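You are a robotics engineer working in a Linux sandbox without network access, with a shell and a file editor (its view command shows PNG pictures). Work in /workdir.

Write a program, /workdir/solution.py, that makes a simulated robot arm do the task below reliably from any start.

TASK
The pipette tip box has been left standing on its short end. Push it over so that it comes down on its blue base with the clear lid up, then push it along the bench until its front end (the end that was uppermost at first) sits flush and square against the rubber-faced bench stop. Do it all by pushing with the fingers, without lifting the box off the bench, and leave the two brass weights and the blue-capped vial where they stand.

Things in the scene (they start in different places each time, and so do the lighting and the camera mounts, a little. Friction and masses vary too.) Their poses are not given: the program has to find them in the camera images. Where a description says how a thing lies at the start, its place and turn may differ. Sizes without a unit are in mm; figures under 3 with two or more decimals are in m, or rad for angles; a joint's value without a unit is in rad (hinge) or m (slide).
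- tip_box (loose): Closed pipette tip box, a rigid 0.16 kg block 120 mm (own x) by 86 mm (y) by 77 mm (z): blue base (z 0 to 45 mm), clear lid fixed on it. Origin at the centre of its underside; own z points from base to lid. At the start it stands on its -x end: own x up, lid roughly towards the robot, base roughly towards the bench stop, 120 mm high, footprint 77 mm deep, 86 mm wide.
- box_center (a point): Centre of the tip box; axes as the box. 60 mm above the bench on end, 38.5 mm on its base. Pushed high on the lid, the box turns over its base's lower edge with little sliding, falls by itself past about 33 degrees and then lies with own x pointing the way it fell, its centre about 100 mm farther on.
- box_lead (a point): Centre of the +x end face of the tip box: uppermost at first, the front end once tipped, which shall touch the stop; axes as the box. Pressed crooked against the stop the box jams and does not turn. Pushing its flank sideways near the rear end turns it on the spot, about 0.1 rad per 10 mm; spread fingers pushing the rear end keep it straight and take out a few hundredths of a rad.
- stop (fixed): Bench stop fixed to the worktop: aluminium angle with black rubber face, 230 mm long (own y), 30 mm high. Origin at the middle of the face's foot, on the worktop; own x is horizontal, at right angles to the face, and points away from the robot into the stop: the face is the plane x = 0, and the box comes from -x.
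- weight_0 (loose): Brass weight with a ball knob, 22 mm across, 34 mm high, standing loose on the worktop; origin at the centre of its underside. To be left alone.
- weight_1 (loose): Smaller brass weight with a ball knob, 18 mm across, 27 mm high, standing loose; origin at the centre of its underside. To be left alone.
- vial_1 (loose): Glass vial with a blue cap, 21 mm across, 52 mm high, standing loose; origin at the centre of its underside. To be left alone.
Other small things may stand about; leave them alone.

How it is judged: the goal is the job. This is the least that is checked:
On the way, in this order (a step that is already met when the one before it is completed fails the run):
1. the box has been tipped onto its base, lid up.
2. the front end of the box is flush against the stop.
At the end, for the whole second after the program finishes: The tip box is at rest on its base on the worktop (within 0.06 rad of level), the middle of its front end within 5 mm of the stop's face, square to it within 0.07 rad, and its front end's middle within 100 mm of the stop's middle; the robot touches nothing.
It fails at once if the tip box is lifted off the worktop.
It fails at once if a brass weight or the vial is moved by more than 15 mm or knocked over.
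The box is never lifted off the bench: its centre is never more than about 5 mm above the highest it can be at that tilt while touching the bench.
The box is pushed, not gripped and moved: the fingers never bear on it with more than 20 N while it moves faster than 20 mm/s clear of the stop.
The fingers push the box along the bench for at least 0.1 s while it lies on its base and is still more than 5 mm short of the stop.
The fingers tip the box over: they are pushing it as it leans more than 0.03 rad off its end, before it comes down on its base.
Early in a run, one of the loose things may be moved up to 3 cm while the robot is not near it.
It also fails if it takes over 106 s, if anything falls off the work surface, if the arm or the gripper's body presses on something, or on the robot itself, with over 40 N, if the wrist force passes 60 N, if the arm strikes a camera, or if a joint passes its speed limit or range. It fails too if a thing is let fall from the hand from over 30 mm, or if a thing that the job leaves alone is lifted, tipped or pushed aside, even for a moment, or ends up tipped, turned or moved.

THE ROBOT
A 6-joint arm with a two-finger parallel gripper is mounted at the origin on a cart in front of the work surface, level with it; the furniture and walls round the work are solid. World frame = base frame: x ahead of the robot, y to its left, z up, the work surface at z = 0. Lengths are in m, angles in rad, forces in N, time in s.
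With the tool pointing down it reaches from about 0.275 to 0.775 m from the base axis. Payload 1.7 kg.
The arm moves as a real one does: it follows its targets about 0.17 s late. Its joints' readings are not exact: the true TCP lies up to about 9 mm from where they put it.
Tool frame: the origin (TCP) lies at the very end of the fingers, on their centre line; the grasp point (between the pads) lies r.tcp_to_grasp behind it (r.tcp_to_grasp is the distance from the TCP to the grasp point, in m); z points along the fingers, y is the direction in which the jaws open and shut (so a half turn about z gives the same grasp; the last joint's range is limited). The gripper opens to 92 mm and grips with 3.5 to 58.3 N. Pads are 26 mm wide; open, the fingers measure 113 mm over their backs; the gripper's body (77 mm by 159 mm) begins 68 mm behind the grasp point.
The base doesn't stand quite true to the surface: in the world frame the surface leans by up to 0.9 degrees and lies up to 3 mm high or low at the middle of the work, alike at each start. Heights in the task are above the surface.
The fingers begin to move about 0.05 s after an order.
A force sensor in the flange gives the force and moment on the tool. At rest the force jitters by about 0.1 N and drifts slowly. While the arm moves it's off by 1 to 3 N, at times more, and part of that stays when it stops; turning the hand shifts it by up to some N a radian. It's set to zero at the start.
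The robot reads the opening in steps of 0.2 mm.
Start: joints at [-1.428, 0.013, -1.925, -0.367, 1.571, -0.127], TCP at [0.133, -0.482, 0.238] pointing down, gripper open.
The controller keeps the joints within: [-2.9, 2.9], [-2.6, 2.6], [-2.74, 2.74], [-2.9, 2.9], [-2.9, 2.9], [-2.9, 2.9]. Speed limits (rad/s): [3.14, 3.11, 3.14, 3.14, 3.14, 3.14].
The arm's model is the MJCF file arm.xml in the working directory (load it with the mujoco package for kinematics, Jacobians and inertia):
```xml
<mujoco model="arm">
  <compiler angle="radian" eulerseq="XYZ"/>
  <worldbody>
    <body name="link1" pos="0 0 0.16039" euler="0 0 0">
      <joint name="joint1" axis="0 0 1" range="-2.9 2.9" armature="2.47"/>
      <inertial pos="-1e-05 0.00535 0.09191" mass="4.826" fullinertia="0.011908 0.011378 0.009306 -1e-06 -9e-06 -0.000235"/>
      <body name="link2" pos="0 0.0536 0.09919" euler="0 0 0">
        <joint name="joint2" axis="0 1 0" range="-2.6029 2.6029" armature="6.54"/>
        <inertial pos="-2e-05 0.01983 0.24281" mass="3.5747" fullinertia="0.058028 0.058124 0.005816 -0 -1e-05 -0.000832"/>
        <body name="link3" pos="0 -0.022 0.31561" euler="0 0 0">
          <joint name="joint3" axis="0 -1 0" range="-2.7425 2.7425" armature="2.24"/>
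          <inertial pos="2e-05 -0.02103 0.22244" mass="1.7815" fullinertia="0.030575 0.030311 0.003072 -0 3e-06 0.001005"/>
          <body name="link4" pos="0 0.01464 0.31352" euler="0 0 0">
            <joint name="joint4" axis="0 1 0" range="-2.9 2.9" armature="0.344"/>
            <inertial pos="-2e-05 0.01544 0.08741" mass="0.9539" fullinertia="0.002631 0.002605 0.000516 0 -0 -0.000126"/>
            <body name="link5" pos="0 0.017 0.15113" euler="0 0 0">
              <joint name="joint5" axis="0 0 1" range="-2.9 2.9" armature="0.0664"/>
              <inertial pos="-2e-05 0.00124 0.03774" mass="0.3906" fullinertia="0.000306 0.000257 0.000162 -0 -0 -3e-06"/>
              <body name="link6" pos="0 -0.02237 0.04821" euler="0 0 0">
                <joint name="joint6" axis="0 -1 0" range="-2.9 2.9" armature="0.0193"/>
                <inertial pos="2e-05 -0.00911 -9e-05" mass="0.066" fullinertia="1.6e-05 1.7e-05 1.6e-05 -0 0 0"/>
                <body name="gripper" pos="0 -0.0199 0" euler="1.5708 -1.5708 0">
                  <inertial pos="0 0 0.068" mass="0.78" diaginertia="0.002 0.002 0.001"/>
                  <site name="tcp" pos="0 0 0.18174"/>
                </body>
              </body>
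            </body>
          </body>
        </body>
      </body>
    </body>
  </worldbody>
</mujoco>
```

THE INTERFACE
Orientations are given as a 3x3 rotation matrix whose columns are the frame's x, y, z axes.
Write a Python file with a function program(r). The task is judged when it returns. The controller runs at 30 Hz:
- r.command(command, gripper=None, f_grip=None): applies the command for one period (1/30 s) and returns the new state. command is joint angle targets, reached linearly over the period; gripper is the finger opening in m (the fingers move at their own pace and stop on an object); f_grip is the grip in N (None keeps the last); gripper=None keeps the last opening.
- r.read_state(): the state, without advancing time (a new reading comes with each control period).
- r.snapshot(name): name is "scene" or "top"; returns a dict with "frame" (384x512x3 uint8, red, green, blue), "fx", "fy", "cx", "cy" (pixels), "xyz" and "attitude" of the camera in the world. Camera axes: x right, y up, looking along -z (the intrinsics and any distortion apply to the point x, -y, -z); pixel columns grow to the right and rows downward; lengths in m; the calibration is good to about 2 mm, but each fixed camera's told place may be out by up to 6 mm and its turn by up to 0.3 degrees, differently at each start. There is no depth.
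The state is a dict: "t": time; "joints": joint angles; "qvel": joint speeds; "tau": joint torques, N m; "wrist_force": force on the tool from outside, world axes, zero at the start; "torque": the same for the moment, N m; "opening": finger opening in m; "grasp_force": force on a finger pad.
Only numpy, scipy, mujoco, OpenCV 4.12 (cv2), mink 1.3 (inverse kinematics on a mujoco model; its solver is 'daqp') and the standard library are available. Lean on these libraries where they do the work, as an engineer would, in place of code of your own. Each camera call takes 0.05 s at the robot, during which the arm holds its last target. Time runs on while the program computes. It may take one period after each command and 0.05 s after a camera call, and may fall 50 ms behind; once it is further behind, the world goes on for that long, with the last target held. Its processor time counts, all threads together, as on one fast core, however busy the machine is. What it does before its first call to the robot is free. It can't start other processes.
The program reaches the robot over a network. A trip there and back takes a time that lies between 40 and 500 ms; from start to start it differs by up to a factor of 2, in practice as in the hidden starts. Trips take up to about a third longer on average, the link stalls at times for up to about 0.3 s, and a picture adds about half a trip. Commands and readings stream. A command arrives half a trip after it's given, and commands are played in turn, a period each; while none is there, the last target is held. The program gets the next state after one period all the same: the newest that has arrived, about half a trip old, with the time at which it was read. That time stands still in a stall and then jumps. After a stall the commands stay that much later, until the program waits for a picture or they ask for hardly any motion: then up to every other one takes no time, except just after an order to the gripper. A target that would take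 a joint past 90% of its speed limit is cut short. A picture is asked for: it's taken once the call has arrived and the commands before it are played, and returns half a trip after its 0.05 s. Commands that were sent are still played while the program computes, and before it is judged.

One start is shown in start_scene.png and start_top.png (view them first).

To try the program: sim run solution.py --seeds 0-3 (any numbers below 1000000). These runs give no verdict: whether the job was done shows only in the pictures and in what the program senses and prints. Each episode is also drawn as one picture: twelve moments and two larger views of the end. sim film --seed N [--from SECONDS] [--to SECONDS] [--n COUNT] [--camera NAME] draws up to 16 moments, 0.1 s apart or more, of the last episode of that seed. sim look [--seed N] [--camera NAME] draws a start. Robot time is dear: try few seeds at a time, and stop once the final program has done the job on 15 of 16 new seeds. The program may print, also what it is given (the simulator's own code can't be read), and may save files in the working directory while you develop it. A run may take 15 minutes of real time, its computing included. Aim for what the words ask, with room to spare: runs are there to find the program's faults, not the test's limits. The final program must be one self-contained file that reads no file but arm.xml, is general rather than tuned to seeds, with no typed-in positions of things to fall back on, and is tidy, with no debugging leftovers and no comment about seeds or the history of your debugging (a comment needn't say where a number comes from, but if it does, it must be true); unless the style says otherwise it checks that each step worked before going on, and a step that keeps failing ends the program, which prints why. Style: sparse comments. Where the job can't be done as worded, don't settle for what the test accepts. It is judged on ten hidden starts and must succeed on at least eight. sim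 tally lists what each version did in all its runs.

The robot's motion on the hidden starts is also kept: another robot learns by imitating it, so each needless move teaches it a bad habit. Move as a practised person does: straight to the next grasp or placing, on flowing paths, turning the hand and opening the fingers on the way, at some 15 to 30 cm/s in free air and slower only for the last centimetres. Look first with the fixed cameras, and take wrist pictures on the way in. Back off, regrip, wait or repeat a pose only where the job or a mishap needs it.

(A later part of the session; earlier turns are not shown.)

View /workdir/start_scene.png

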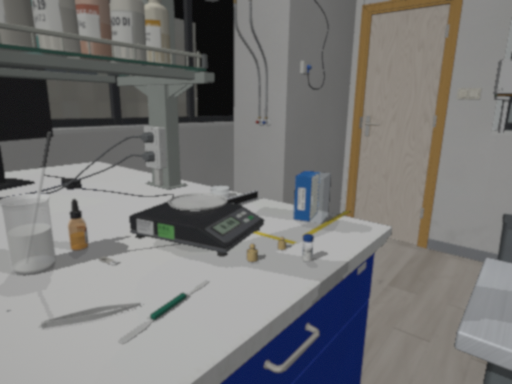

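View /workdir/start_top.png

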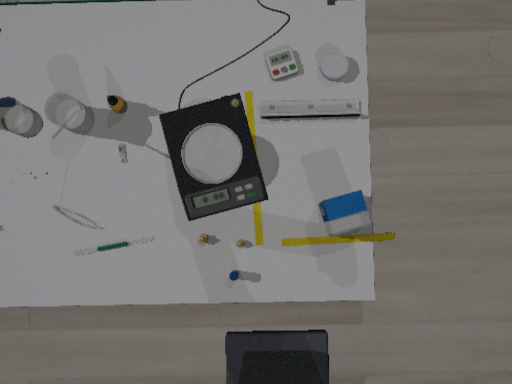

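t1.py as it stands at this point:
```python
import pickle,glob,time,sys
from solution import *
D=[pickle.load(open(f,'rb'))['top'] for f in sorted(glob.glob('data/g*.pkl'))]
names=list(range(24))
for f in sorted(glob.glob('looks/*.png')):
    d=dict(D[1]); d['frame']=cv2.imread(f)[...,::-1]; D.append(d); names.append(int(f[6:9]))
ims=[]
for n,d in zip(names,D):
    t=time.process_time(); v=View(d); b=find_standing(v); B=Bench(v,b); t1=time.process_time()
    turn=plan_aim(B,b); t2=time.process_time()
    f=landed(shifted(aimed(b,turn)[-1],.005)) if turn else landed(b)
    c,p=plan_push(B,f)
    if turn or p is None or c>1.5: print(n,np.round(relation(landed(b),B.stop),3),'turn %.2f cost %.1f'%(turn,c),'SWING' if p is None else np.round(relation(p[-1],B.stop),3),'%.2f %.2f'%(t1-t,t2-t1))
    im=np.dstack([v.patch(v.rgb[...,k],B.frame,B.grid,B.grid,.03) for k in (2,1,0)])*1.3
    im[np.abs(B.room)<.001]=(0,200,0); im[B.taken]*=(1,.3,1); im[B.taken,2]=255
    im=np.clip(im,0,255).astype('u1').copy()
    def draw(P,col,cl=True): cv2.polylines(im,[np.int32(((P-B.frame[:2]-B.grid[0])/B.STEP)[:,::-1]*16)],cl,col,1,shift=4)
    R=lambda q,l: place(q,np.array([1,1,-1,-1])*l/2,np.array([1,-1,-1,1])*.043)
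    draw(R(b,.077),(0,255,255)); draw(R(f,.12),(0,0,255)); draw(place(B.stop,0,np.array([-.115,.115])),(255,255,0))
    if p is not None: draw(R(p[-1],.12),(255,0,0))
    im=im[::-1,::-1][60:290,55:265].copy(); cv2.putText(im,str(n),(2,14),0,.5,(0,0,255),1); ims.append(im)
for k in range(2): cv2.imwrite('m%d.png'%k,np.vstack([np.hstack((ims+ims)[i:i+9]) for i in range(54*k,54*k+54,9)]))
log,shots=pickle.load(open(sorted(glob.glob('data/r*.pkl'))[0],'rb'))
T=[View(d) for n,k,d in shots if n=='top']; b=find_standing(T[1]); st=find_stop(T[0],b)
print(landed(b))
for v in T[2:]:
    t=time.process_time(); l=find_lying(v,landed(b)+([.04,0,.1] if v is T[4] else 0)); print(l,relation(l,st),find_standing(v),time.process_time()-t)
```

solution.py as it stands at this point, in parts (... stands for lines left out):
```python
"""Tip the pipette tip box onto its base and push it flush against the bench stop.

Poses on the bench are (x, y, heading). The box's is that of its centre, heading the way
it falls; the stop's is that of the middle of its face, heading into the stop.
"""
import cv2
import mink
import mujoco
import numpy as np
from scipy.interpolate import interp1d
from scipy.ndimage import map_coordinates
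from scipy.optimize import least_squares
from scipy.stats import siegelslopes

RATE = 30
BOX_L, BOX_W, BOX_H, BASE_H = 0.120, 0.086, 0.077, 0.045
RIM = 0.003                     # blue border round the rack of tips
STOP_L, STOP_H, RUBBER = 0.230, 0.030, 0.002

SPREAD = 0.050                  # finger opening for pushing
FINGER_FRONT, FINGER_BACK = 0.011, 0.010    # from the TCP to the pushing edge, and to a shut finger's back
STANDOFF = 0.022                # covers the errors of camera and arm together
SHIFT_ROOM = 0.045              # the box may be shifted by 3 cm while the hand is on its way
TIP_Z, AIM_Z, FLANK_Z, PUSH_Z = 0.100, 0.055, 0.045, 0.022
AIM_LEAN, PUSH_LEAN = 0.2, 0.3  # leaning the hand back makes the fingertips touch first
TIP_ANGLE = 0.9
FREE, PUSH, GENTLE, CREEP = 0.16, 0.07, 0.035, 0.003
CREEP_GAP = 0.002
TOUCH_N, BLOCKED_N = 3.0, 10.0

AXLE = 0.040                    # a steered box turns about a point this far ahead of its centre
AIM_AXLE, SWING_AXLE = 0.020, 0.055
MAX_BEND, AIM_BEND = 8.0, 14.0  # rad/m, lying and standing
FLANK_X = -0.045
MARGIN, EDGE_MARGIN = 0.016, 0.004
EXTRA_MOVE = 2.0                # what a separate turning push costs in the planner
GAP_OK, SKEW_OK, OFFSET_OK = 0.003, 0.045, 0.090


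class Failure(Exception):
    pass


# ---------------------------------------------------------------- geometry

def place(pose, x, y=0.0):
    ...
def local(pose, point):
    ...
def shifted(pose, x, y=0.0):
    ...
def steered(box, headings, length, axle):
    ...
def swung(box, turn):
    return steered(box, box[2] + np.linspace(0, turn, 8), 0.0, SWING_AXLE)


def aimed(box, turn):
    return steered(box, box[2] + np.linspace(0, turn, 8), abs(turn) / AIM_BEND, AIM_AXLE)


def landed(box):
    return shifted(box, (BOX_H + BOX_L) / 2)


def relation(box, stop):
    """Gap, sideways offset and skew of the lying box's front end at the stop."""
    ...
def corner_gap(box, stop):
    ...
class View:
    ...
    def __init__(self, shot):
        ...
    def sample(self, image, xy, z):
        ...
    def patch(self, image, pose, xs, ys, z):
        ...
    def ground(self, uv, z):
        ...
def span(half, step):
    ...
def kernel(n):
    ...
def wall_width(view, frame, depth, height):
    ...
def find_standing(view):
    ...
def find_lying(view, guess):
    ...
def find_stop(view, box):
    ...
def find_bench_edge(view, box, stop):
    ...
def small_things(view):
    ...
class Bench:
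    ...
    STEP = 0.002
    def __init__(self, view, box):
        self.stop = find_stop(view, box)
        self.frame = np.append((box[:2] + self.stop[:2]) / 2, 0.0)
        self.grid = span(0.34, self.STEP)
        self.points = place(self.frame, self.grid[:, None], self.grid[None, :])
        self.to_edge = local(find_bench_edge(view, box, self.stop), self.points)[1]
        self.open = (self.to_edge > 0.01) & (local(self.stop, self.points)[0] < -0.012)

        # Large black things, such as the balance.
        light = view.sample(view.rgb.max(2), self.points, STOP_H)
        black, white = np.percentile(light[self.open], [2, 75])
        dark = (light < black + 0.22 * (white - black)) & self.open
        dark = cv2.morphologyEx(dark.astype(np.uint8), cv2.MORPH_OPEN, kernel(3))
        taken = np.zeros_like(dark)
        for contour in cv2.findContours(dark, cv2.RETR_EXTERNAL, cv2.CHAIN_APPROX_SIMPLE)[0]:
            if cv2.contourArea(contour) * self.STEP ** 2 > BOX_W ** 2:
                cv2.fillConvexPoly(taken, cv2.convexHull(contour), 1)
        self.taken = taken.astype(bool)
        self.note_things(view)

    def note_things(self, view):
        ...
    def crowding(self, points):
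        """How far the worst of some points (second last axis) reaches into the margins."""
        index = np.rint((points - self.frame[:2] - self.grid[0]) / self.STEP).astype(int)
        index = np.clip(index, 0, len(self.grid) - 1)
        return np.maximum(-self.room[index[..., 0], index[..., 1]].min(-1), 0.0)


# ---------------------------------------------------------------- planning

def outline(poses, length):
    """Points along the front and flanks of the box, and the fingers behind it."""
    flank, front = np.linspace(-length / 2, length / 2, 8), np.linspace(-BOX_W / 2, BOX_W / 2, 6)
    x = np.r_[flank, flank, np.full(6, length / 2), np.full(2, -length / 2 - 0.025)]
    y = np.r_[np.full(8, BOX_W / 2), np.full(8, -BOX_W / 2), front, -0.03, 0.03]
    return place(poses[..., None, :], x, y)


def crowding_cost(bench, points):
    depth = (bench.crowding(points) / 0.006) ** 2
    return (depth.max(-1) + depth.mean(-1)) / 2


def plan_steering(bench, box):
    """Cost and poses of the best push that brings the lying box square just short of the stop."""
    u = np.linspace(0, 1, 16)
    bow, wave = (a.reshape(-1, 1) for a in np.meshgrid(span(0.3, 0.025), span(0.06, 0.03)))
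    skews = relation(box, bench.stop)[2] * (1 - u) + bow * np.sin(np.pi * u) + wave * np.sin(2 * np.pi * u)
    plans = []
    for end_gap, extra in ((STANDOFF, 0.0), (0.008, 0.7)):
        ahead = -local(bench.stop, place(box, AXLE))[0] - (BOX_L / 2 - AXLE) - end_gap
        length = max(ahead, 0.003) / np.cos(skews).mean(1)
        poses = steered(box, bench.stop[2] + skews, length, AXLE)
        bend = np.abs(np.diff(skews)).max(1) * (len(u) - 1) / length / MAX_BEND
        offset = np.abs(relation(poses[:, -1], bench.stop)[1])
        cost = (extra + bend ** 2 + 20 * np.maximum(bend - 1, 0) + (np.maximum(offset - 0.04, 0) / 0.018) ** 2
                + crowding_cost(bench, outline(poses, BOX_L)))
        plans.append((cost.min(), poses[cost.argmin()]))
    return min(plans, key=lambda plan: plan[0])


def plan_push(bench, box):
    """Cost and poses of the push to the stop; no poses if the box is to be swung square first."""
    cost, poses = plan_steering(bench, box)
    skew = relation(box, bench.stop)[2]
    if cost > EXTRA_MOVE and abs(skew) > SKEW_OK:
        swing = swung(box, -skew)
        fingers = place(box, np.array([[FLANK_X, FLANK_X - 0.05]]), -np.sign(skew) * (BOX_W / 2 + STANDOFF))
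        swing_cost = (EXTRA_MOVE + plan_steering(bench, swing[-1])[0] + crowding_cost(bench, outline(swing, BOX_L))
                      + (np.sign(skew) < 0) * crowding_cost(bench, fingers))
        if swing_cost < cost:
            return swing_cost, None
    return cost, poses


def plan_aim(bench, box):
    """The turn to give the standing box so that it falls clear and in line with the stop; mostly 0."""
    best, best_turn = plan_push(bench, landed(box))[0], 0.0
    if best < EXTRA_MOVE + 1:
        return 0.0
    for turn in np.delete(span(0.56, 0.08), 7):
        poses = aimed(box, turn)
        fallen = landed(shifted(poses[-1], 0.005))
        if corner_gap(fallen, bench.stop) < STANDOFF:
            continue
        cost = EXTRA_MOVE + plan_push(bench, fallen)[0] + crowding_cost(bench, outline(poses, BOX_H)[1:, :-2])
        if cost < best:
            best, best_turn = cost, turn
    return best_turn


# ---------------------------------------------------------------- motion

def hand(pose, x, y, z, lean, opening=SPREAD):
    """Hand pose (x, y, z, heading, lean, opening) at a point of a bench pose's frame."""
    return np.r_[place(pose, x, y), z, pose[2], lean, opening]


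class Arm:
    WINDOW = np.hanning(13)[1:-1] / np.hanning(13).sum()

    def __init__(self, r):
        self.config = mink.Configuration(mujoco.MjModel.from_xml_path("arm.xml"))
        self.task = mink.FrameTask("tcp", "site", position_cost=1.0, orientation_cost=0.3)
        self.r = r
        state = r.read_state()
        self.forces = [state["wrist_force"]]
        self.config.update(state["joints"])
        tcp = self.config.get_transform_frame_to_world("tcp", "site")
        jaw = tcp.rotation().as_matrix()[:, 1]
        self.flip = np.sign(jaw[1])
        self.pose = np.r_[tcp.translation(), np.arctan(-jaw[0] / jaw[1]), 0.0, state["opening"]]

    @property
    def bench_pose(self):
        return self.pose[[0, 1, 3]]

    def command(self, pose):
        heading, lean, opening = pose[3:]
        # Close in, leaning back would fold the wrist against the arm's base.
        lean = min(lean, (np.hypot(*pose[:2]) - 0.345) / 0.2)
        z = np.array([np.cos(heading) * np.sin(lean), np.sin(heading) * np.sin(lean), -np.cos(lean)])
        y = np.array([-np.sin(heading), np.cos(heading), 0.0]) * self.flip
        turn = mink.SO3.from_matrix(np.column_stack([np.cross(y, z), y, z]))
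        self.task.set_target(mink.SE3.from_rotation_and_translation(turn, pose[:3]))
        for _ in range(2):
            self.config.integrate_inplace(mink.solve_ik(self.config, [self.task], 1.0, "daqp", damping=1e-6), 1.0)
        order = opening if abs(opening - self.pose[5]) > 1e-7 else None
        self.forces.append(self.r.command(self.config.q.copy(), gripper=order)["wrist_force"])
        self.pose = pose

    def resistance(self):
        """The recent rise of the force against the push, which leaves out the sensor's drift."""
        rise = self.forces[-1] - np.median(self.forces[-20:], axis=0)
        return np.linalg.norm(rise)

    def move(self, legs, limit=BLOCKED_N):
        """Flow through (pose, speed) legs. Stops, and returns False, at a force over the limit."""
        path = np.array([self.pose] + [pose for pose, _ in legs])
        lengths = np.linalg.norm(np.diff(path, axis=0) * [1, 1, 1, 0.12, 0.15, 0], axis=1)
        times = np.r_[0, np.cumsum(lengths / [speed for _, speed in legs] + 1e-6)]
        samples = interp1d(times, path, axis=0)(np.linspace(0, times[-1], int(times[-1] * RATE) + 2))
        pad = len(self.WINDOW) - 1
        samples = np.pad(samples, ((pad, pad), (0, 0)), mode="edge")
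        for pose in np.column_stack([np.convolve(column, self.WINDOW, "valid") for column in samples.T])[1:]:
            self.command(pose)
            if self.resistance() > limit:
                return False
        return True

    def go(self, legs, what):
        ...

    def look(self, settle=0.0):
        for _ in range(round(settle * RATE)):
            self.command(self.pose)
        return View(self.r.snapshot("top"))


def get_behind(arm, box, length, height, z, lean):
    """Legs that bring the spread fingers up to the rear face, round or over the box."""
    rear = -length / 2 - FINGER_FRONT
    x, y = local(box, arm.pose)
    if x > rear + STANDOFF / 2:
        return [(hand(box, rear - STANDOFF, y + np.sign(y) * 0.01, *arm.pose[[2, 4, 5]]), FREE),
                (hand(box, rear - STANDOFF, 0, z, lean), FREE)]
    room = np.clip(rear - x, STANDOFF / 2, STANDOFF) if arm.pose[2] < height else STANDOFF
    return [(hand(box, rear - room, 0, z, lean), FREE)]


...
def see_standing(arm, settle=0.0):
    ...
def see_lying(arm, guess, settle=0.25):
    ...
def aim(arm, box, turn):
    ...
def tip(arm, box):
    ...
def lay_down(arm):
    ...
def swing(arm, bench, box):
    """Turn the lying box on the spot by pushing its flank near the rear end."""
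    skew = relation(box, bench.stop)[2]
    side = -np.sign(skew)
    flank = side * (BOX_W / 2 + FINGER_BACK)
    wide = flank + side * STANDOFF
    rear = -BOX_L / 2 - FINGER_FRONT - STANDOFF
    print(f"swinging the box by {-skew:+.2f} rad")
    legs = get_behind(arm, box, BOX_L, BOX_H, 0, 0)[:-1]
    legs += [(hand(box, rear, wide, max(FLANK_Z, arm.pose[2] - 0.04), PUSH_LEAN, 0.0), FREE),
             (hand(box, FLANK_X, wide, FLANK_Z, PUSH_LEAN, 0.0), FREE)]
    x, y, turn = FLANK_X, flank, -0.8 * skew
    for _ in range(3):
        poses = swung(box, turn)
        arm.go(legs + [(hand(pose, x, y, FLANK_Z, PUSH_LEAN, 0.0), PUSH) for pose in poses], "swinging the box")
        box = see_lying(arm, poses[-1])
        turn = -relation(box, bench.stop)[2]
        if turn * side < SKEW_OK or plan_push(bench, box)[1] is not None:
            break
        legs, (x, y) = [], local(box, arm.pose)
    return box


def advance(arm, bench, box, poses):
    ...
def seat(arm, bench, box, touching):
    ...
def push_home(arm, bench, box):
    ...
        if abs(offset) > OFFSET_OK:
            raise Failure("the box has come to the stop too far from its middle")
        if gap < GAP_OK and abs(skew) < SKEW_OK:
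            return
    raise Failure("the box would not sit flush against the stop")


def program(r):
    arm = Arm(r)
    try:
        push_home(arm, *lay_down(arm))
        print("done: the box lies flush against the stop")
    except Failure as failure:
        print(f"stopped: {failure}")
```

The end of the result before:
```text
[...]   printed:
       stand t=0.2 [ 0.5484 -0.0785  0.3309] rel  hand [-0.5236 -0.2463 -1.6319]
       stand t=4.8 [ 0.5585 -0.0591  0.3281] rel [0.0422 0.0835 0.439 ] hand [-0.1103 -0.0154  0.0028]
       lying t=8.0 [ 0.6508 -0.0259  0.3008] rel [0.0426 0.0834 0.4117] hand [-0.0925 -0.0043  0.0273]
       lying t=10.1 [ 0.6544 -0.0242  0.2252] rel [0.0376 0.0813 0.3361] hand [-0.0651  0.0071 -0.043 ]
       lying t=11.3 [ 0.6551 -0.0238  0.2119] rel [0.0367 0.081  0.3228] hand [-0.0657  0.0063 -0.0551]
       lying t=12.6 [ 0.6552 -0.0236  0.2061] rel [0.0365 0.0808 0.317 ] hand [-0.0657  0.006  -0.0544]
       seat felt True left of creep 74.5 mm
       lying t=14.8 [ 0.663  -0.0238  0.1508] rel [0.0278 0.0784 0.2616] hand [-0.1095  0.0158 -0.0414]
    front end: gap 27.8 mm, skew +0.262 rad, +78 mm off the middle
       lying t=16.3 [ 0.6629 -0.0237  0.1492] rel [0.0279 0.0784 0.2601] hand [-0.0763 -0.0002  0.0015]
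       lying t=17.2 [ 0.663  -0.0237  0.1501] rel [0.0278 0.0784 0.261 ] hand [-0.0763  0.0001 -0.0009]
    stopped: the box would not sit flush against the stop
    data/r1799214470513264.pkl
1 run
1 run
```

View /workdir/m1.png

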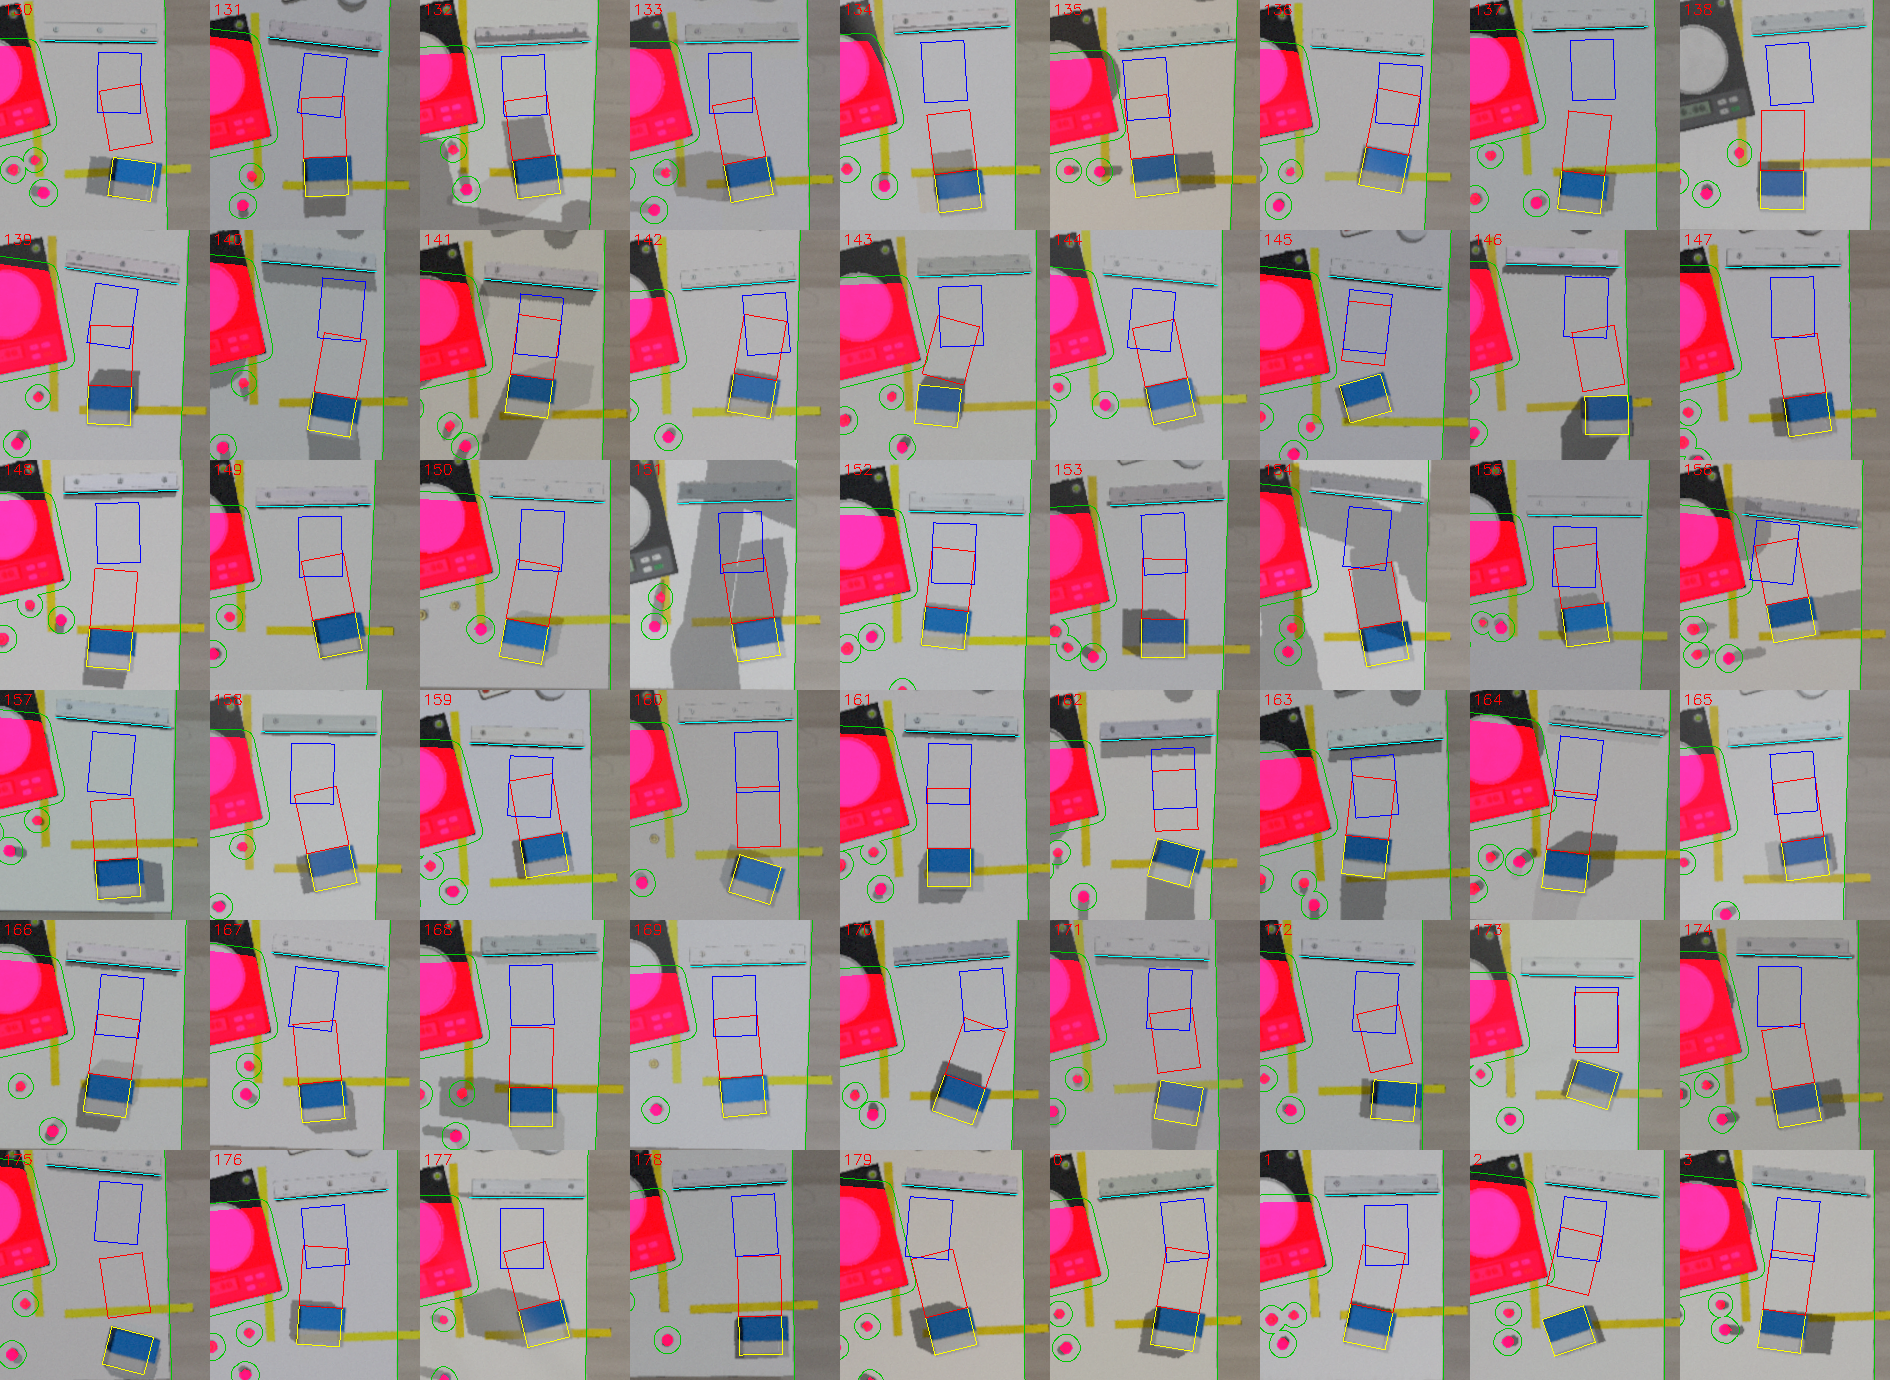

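```bash
cd /workdir; python3 - <<'E'
s=open('solution.py').read()
def rep(a,b):
    global s
    assert s.count(a)==1,a; s=s.replace(a,b)
def between(a,b,new):
    global s
    i=s.index(a); j=s.index(b,i); s=s[:i]+new+s[j:]
rep('import cv2\n','from collections import namedtuple\n\nimport cv2\n')
between('SPREAD =','class Failure','''SPREAD = 0.050                  # finger opening for pushing
FINGER_FRONT = 0.011            # from the TCP to the fingers' pushing edge
FINGER_BACK = 0.009             # from the TCP to a shut finger's back
STANDOFF = 0.022                # covers the errors of camera and arm together
SHIFT_ROOM = 0.045              # the box may be shifted by 3 cm while the hand is on its way
TIP_Z, TIP_ANGLE, FLANK_Z = 0.100, 0.9, 0.057
FREE, PUSH, GENTLE, CREEP = 0.16, 0.07, 0.035, 0.003
CREEP_GAP = 0.002
TOUCH_N, BLOCKED_N = 3.0, 10.0
MARGIN, EDGE_MARGIN = 0.016, 0.004
EXTRA_MOVE = 2.0                # what a separate turning push costs in the planner
GAP_OK, SKEW_OK, OFFSET_OK = 0.003, 0.045, 0.090

# The box is pushed at height z, with the hand leaning back so that the fingertips touch first.
# It is steered about a point `axle` ahead of its centre, by at most `bend` rad/m.
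Stance = namedtuple("Stance", "length height z lean axle bend")
STANDING = Stance(BOX_H, BOX_L, 0.055, 0.2, 0.020, 14.0)
LYING = Stance(BOX_L, BOX_H, 0.022, 0.3, 0.040, 8.0)


''')
between('def swung','def landed','''def swung(box, stance, turn):
    """Pushed on its flank near the rear, the box turns about the middle of its front edge."""
    return steered(box, box[2] + np.linspace(0, turn, 8), 0.0, stance.length / 2)


def aimed(box, turn):
    """The standing box, steered through a turn and then a little straight on."""
    poses = steered(box, box[2] + np.linspace(0, turn, 8), abs(turn) / STANDING.bend, STANDING.axle)
    return np.vstack([poses, shifted(poses[-1], 0.005)])


''')
between('        dark = (light <','        self.taken = taken','''        dark = (light < black + 0.27 * (white - black)) & self.open
        dark = cv2.morphologyEx(dark.astype(np.uint8), cv2.MORPH_OPEN, kernel(3))
        taken = np.zeros_like(dark)
        for contour in cv2.findContours(dark, cv2.RETR_EXTERNAL, cv2.CHAIN_APPROX_SIMPLE)[0]:
            hull = cv2.convexHull(contour)
            if cv2.contourArea(hull) * self.STEP ** 2 > BOX_W * BOX_H:
                cv2.fillConvexPoly(taken, hull, 1)
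''')
between('# ---------------------------------------------------------------- planning','# ---------------------------------------------------------------- motion','''# ---------------------------------------------------------------- planning

def outline(poses, stance):
    """Points along the flanks and the front of the box."""
    flank, front = np.linspace(-0.5, 0.5, 8), np.linspace(-0.5, 0.5, 6)
    x = np.r_[flank, flank, np.full(6, 0.5)] * stance.length
    y = np.r_[np.full(8, 0.5), np.full(8, -0.5), front] * BOX_W
    return place(poses[..., None, :], x, y)


def crowding_cost(bench, points):
    depth = (bench.crowding(points) / 0.006) ** 2
    return (depth.max(-1) + depth.mean(-1)) / 2


def swing_cost(bench, box, stance, turn):
    cost = EXTRA_MOVE + crowding_cost(bench, outline(swung(box, stance, turn)[1:], stance))
    if turn > 0:    # the fingers come down on the cluttered side
        fingers = place(box, np.array([[0.02, -0.03]]) - stance.length / 2, BOX_W / 2 + STANDOFF)
        cost += crowding_cost(bench, fingers)
    return cost


def axle_run(box, stop):
    """How far the lying box's axle point has to go, square to the stop."""
    return -local(stop, place(box, LYING.axle))[0] - (BOX_L / 2 - LYING.axle)


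def steerable(box, stop):
    return abs(box[2] - stop[2]) < SKEW_OK + LYING.bend * max(axle_run(box, stop) - 0.008, 0.0)


def plan_steering(bench, box):
    """Cost and poses of the best push that brings the lying box square just short of the stop."""
    u = np.linspace(0, 1, 16)
    bow, wave = (a.reshape(-1, 1) for a in np.meshgrid(span(0.3, 0.025), span(0.06, 0.03)))
    skews = (box[2] - bench.stop[2]) * (1 - u) + bow * np.sin(np.pi * u) + wave * np.sin(2 * np.pi * u)
    plans = []
    for end_gap, extra in ((STANDOFF, 0.0), (0.008, 0.7)):
        length = max(axle_run(box, bench.stop) - end_gap, 0.003) / np.cos(skews).mean(1)
        poses = steered(box, bench.stop[2] + skews, length, LYING.axle)
        bend = np.abs(np.diff(skews)).max(1) * (len(u) - 1) / length / LYING.bend
        offset = np.abs(relation(poses[:, -1], bench.stop)[1])
        cost = (extra + bend ** 2 + 20 * np.maximum(bend - 1, 0) + (np.maximum(offset - 0.04, 0) / 0.018) ** 2
                + crowding_cost(bench, outline(poses, LYING)))
        plans.append((cost.min(), poses[cost.argmin()]))
    return min(plans, key=lambda plan: plan[0])


def plan_push(bench, box):
    """Cost and poses of the push to the stop; no poses if the box is to be swung square first."""
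    cost, poses = plan_steering(bench, box)
    turn = bench.stop[2] - box[2]
    if cost > EXTRA_MOVE and abs(turn) > SKEW_OK:
        square = swung(box, LYING, turn)[-1]
        other = swing_cost(bench, box, LYING, turn) + plan_steering(bench, square)[0]
        if other < cost or not steerable(box, bench.stop):
            return other, None
    return cost, poses


def plan_fall(bench, box):
    """The push, if any, and its turn, that makes the standing box fall clear and in line with the stop."""
    options = [(plan_push(bench, landed(box))[0] - 1, None, 0.0)]
    if options[0][0] > EXTRA_MOVE:
        for turn in np.delete(span(0.56, 0.08), 7):
            poses = aimed(box, turn)
            for push, cost, end, gap in (
                    (aim, EXTRA_MOVE + crowding_cost(bench, outline(poses[1:], STANDING)), poses[-1], STANDOFF),
                    (swing, 2 + swing_cost(bench, box, STANDING, turn), swung(box, STANDING, turn)[-1], 0.008)):
                if corner_gap(landed(end), bench.stop) > gap:
                    options.append((cost + plan_push(bench, landed(end))[0], push, turn))
    return min(options, key=lambda option: option[0])[1:]


''')
between('    def resistance','    def move','''    def bump(self):
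        """The recent change of the wrist force, which leaves out the sensor's drift."""
        return np.linalg.norm(self.forces[-1] - np.median(self.forces[-20:], axis=0))

''')
rep('self.resistance()','self.bump()')
between('    def go(','    def look','''    def withdraw(self):
        """Take the load off at once, then go back and up."""
        here, z, rest = self.pose[[0, 1, 3]], self.pose[2], self.pose[4:]
        self.command(hand(here, -0.001, 0, z, *rest))
        self.move([(hand(here, -0.015, 0, z, *rest), PUSH), (hand(here, -0.045, 0, z + 0.06, *rest), FREE)], np.inf)

    def go(self, legs, what):
        if not self.move(legs):
            self.withdraw()
            raise Failure(f"the hand met something while {what}")

''')
between('    @property','    def command','')
between('def get_behind','def program','''def behind(box, stance, room=0.0, y=0.0, z=None, opening=SPREAD):
    """The hand with its fingers `room` behind the box's rear face."""
    return hand(box, -stance.length / 2 - FINGER_FRONT - room, y, z or stance.z, stance.lean, opening)


def room_behind(arm, box, stance):
    """Where to line up behind the box: no farther back than the fingers need to go."""
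    if arm.pose[2] > stance.height:
        return STANDOFF
    return np.clip(-stance.length / 2 - FINGER_FRONT - local(box, arm.pose)[0], STANDOFF / 2, STANDOFF)


def aim(arm, box, stance, turn, end_z):
    """Turn the standing box by steering it with a push too low to tip it."""
    poses = aimed(box, turn)
    arm.go([(behind(box, stance, room_behind(arm, box, stance)), FREE)]
           + [(behind(pose, stance), PUSH) for pose in poses]
           + [(behind(poses[-1], stance, STANDOFF / 2), PUSH), (behind(poses[-1], stance, STANDOFF, z=end_z), FREE)],
           "steering the standing box")
    return poses[-1]


def swing(arm, box, stance, turn, end_z):
    """Turn the box on the spot with shut fingers on its flank, and come round behind it."""
    poses = swung(box, stance, turn)
    x = 0.016 - stance.length / 2
    flank, wide = np.sign(turn) * (BOX_W / 2 + FINGER_BACK + np.array([0, STANDOFF]))
    room = room_behind(arm, box, stance)
    legs = [(behind(box, stance, room, z=arm.pose[2]), FREE)] if arm.pose[2] < FLANK_Z else []
    legs += [(behind(box, stance, room, wide, max(FLANK_Z, arm.pose[2] - 0.04), 0.0), FREE),
             (hand(box, x, wide, FLANK_Z, stance.lean, 0.0), FREE)]
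    legs += [(hand(pose, x, flank, FLANK_Z, stance.lean, 0.0), PUSH) for pose in poses]
    legs += [(hand(poses[-1], x, flank, FLANK_Z, stance.lean, 0.0), np.inf),
             (hand(poses[-1], x - 0.005, wide, FLANK_Z, stance.lean, 0.0), PUSH),
             (behind(poses[-1], stance, STANDOFF, wide, FLANK_Z, 0.0), FREE),
             (behind(poses[-1], stance, STANDOFF, z=end_z), FREE)]
    arm.go(legs, "swinging the box")
    return poses[-1]


def tip(arm, box):
    """Follow a point high on the lid as the box turns over its lower edge, then draw back."""
    hinge = shifted(box, BOX_H / 2)
    start = hand(hinge, -BOX_H - FINGER_FRONT - room_behind(arm, box, STANDING), 0, TIP_Z, 0.0)
    arc = [hand(hinge, TIP_Z * np.sin(a) - BOX_H * np.cos(a) - FINGER_FRONT, 0,
                TIP_Z * np.cos(a) + BOX_H * np.sin(a), LYING.lean * a / 2) for a in np.linspace(0, TIP_ANGLE, 12)]
    arm.go([(start, FREE)] + [(pose, PUSH) for pose in arc]
           + [(behind(landed(box), LYING, STANDOFF, z=arc[-1][2]), FREE)], "tipping the box")


def advance(arm, box, stop, poses):
    """Steer the lying box along the plan, as near to the stop as is safe without seeing it."""
    poses = interp1d(np.linspace(0, 1, len(poses)), poses, axis=0)(np.linspace(0, 1, 60))
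    safe = poses[corner_gap(poses, stop) > STANDOFF - 0.002]
    if not len(safe):
        safe = [shifted(box, corner_gap(box, stop) - STANDOFF + 0.002)]
    arm.go([(behind(box, LYING, room_behind(arm, box, LYING)), FREE)]
           + [(behind(pose, LYING), PUSH) for pose in safe], "pushing the box")
    return safe[-1]


def seat(arm, box, stop, touching):
    """Square the box up over the gap that is left, creep until the stop is felt, and withdraw.

    The hand keeps its place on the box, so the errors of camera and arm cancel.
    """
    x, y = local(box, arm.pose)
    twist = np.clip(arm.pose[3] - box[2], -0.025, 0.025) if touching else 0.0
    skews = (box[2] - stop[2]) * np.clip(np.linspace(1, -0.2, 13), 0, None)
    poses = steered(box, stop[2] + skews, max(axle_run(box, stop) - CREEP_GAP, 0.0), LYING.axle)
    poses = poses[:max(1, np.sum(corner_gap(poses, stop) > CREEP_GAP / 2))]
    last = np.append(poses[-1, :2], stop[2])
    creep = corner_gap(poses[-1], stop) + (CREEP_GAP if touching else 2 * STANDOFF)
    legs = [(hand(pose, x, y, LYING.z, LYING.lean), GENTLE) for pose in poses]
    legs.append((hand(last, x + creep, y, LYING.z, LYING.lean), CREEP))
    for pose, _ in legs:
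        pose[3] += twist
    arm.move(legs, TOUCH_N)
    arm.withdraw()
    return last


# ---------------------------------------------------------------- the job

def see_standing(arm, settle=0.0):
    for _ in range(3):
        view = arm.look(settle)
        box = find_standing(view)
        if box is not None:
            return view, box
    raise Failure("no box standing on its end is in sight")


def see_lying(arm, guess, settle=0.0):
    for _ in range(3):
        box = find_lying(arm.look(settle), guess)
        if box is not None:
            return box
    raise Failure("the box is not to be seen lying on its base")


def lay_down(arm):
    view, box = see_standing(arm)
    bench = Bench(view, box)
    for attempt in range(3):
        ready = hand(box, -BOX_H / 2 - FINGER_FRONT - SHIFT_ROOM, 0, TIP_Z, 0.0)
        away = arm.pose - ready
        via = ready + ([0, 0, 0.04, 0, 0, 0] if attempt else away * 0.03 / np.linalg.norm(away[:3]))
        arm.go([(via, FREE), (ready, PUSH)], "going to the box")
        view, box = see_standing(arm, 0.2)
        bench.note_things(view)
        for _ in range(2):
            push, turn = plan_fall(bench, box)
            if push is None:
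                break
            print(f"turning the standing box by {turn:+.2f} rad so that it falls clear")
            push(arm, box, STANDING, turn, TIP_Z)
            _, box = see_standing(arm)
        if bench.crowding(outline(landed(box), LYING)) > MARGIN + 0.003 or corner_gap(landed(box), bench.stop) < 0:
            raise Failure("there is no room for the box to fall")
        tip(arm, box)
        view = arm.look()
        standing = find_standing(view)
        if standing is None:
            lying = find_lying(view, landed(box))
            return bench, see_lying(arm, landed(box), 0.2) if lying is None else lying
        box = standing
    raise Failure("the box would not tip over")


def push_home(arm, bench, box):
    stop = bench.stop
    for _ in range(5):
        poses = plan_push(bench, box)[1]
        if poses is None:
            print(f"swinging the box by {stop[2] - box[2]:+.2f} rad")
            box = see_lying(arm, swing(arm, box, LYING, stop[2] - box[2], LYING.z))
            if not steerable(box, stop):
                continue
            poses = plan_steering(bench, box)[1]
        before, box = box, see_lying(arm, advance(arm, box, stop, poses), 0.25)
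        if not steerable(box, stop):
            continue
        box = see_lying(arm, seat(arm, box, stop, touching=local(before, box)[0] > 0.002))
        gap, offset, skew = relation(box, stop)
        print(f"front end: gap {gap * 1e3:.1f} mm, skew {skew:+.3f} rad, {offset * 1e3:+.0f} mm off the middle")
        if abs(offset) > OFFSET_OK:
            raise Failure("the box has come to the stop too far from its middle")
        if gap < GAP_OK and abs(skew) < SKEW_OK:
            return
    raise Failure("the box would not sit flush against the stop")


''')
rep('''    legs += [(hand(poses[-1], x, flank, FLANK_Z, stance.lean, 0.0), np.inf),
             (hand''','''    legs += [(hand''')
open('solution.py','w').write(s)
t=open('t1.py').read()
t=t.replace("turn=plan_aim(B,b)","push,turn=plan_fall(B,b)").replace("f=landed(shifted(aimed(b,turn)[-1],.005)) if turn else landed(b)","f=landed(b if push is None else aimed(b,turn)[-1] if push is aim else swung(b,STANDING,turn)[-1]); areas.append((B.taken.sum(),n))").replace("'turn %.2f","push and push.__name__,'turn %.2f").replace("ims=[]","ims=[];areas=[]")
t+="print(sorted(areas)[:5],sorted(areas)[-5:])\n"
open('t1.py','w').write(t)
E
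python3 t1.py
```

View /workdir/m1.png

```text
2 [0.145 0.1   0.448] aim turn -0.56 cost 2.4 [0.022 0.03  0.   ] 0.16 0.14
7 [0.155 0.077 0.363] aim turn -0.48 cost 0.0 [0.022 0.012 0.   ] 0.15 0.12
9 [0.078 0.067 0.219] aim turn -0.24 cost 0.0 [0.022 0.036 0.   ] 0.14 0.10
21 [0.11  0.098 0.227] aim turn -0.40 cost 0.2 [0.022 0.042 0.   ] 0.14 0.11
100 [0.048 0.062 0.444] swing turn -0.48 cost 0.1 [0.022 0.007 0.   ] 0.15 0.08
104 [ 0.135 -0.083 -0.042] None turn 0.00 cost 2.8 [ 0.022 -0.064  0.   ] 0.15 0.00
111 [0.044 0.058 0.265] None turn 0.00 cost 2.5 [0.008 0.057 0.   ] 0.15 0.01
113 [ 0.149 -0.065 -0.315] None turn 0.00 cost 2.9 [ 0.022 -0.063  0.   ] 0.15 0.01
115 [ 0.143 -0.073 -0.177] aim turn 0.24 cost 0.0 [ 0.022 -0.039  0.   ] 0.15 0.11
116 [ 0.175 -0.085 -0.266] aim turn 0.32 cost 0.0 [ 0.022 -0.041  0.   ] 0.14 0.11
117 [ 0.107 -0.095 -0.104] aim turn 0.32 cost 0.3 [ 0.022 -0.047  0.   ] 0.14 0.11
127 [0.057 0.071 0.189] None turn 0.00 cost 3.3 [0.022 0.071 0.   ] 0.14 0.10
130 [ 0.118 -0.09  -0.129] aim turn 0.32 cost 0.1 [ 0.022 -0.042  0.   ] 0.14 0.11
135 [0.098 0.07  0.037] None turn 0.00 cost 2.5 [ 0.022  0.066 -0.   ] 0.14 0.00
136 [ 0.078 -0.07  -0.125] None turn 0.00 cost 2.9 [ 0.022 -0.07   0.   ] 0.15 0.01
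143 [ 0.103  0.057 -0.141] aim turn -0.16 cost 0.3 [0.022 0.027 0.   ] 0.15 0.10
145 [0.089 0.075 0.395] aim turn -0.40 cost 0.0 [0.022 0.027 0.   ] 0.15 0.12
146 [ 0.138 -0.086  0.051] None turn 0.00 cost 4.4 [ 0.022 -0.074  0.   ] 0.15 0.10
156 [0.047 0.043 0.309] None turn 0.00 cost 2.2 [0.008 0.043 0.   ] 0.15 0.01
160 [ 0.167 -0.079 -0.325] aim turn 0.32 cost 0.0 [ 0.022 -0.039  0.   ] 0.15 0.11
162 [ 0.1   -0.069 -0.316] aim turn 0.32 cost 0.0 [ 0.022 -0.029  0.   ] 0.15 0.11
164 [ 0.131  0.047 -0.009] None turn 0.00 cost 2.3 [0.022 0.045 0.   ] 0.15 0.00
170 [ 0.132 -0.055 -0.426] None turn 0.00 cost 1.8 [ 0.022 -0.056  0.   ] 0.14 0.00
171 [ 0.131 -0.087 -0.14 ] aim turn 0.32 cost 0.1 [ 0.022 -0.038  0.   ] 0.14 0.10
172 [ 0.117 -0.096 -0.025] aim turn 0.32 cost 0.3 [ 0.022 -0.043  0.   ] 0.14 0.11
173 [ 0.065 -0.078 -0.284] aim turn 0.32 cost 0.2 [ 0.022 -0.037  0.   ] 0.14 0.11
175 [ 0.198 -0.108 -0.162] aim turn 0.40 cost 0.0 [ 0.022 -0.038  0.   ] 0.15 0.11
179 [0.133 0.045 0.328] None turn 0.00 cost 2.8 [0.022 0.053 0.   ] 0.14 0.01
[ 0.60404719 -0.14798698 -0.16804307]
[ 0.60473699 -0.14770429 -0.1654135 ] (np.float64(0.10080711656002556), np.float64(-0.06411340436906257), np.float64(-0.27122513574235785)) None 0.03366613999999757
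[ 0.60475671 -0.14771017 -0.16686084] (np.float64(0.10081145740729468), np.float64(-0.06420497621397792), np.float64(-0.27267246792069216)) None 0.0328326400000023
[ 0.66615666 -0.15719451  0.10365353] (np.float64(0.038540008274670606), np.float64(-0.06409210947460292), np.float64(-0.002158106012160793)) None 0.03319605000000081
[(np.int64(6557), 115), (np.int64(7334), 142), (np.int64(7481), 149), (np.int64(7504), 155), (np.int64(7534), 162)] [(np.int64(12084), 157), (np.int64(12354), 128), (np.int64(12446), 123), (np.int64(12663), 112), (np.int64(13114), 175)]
```

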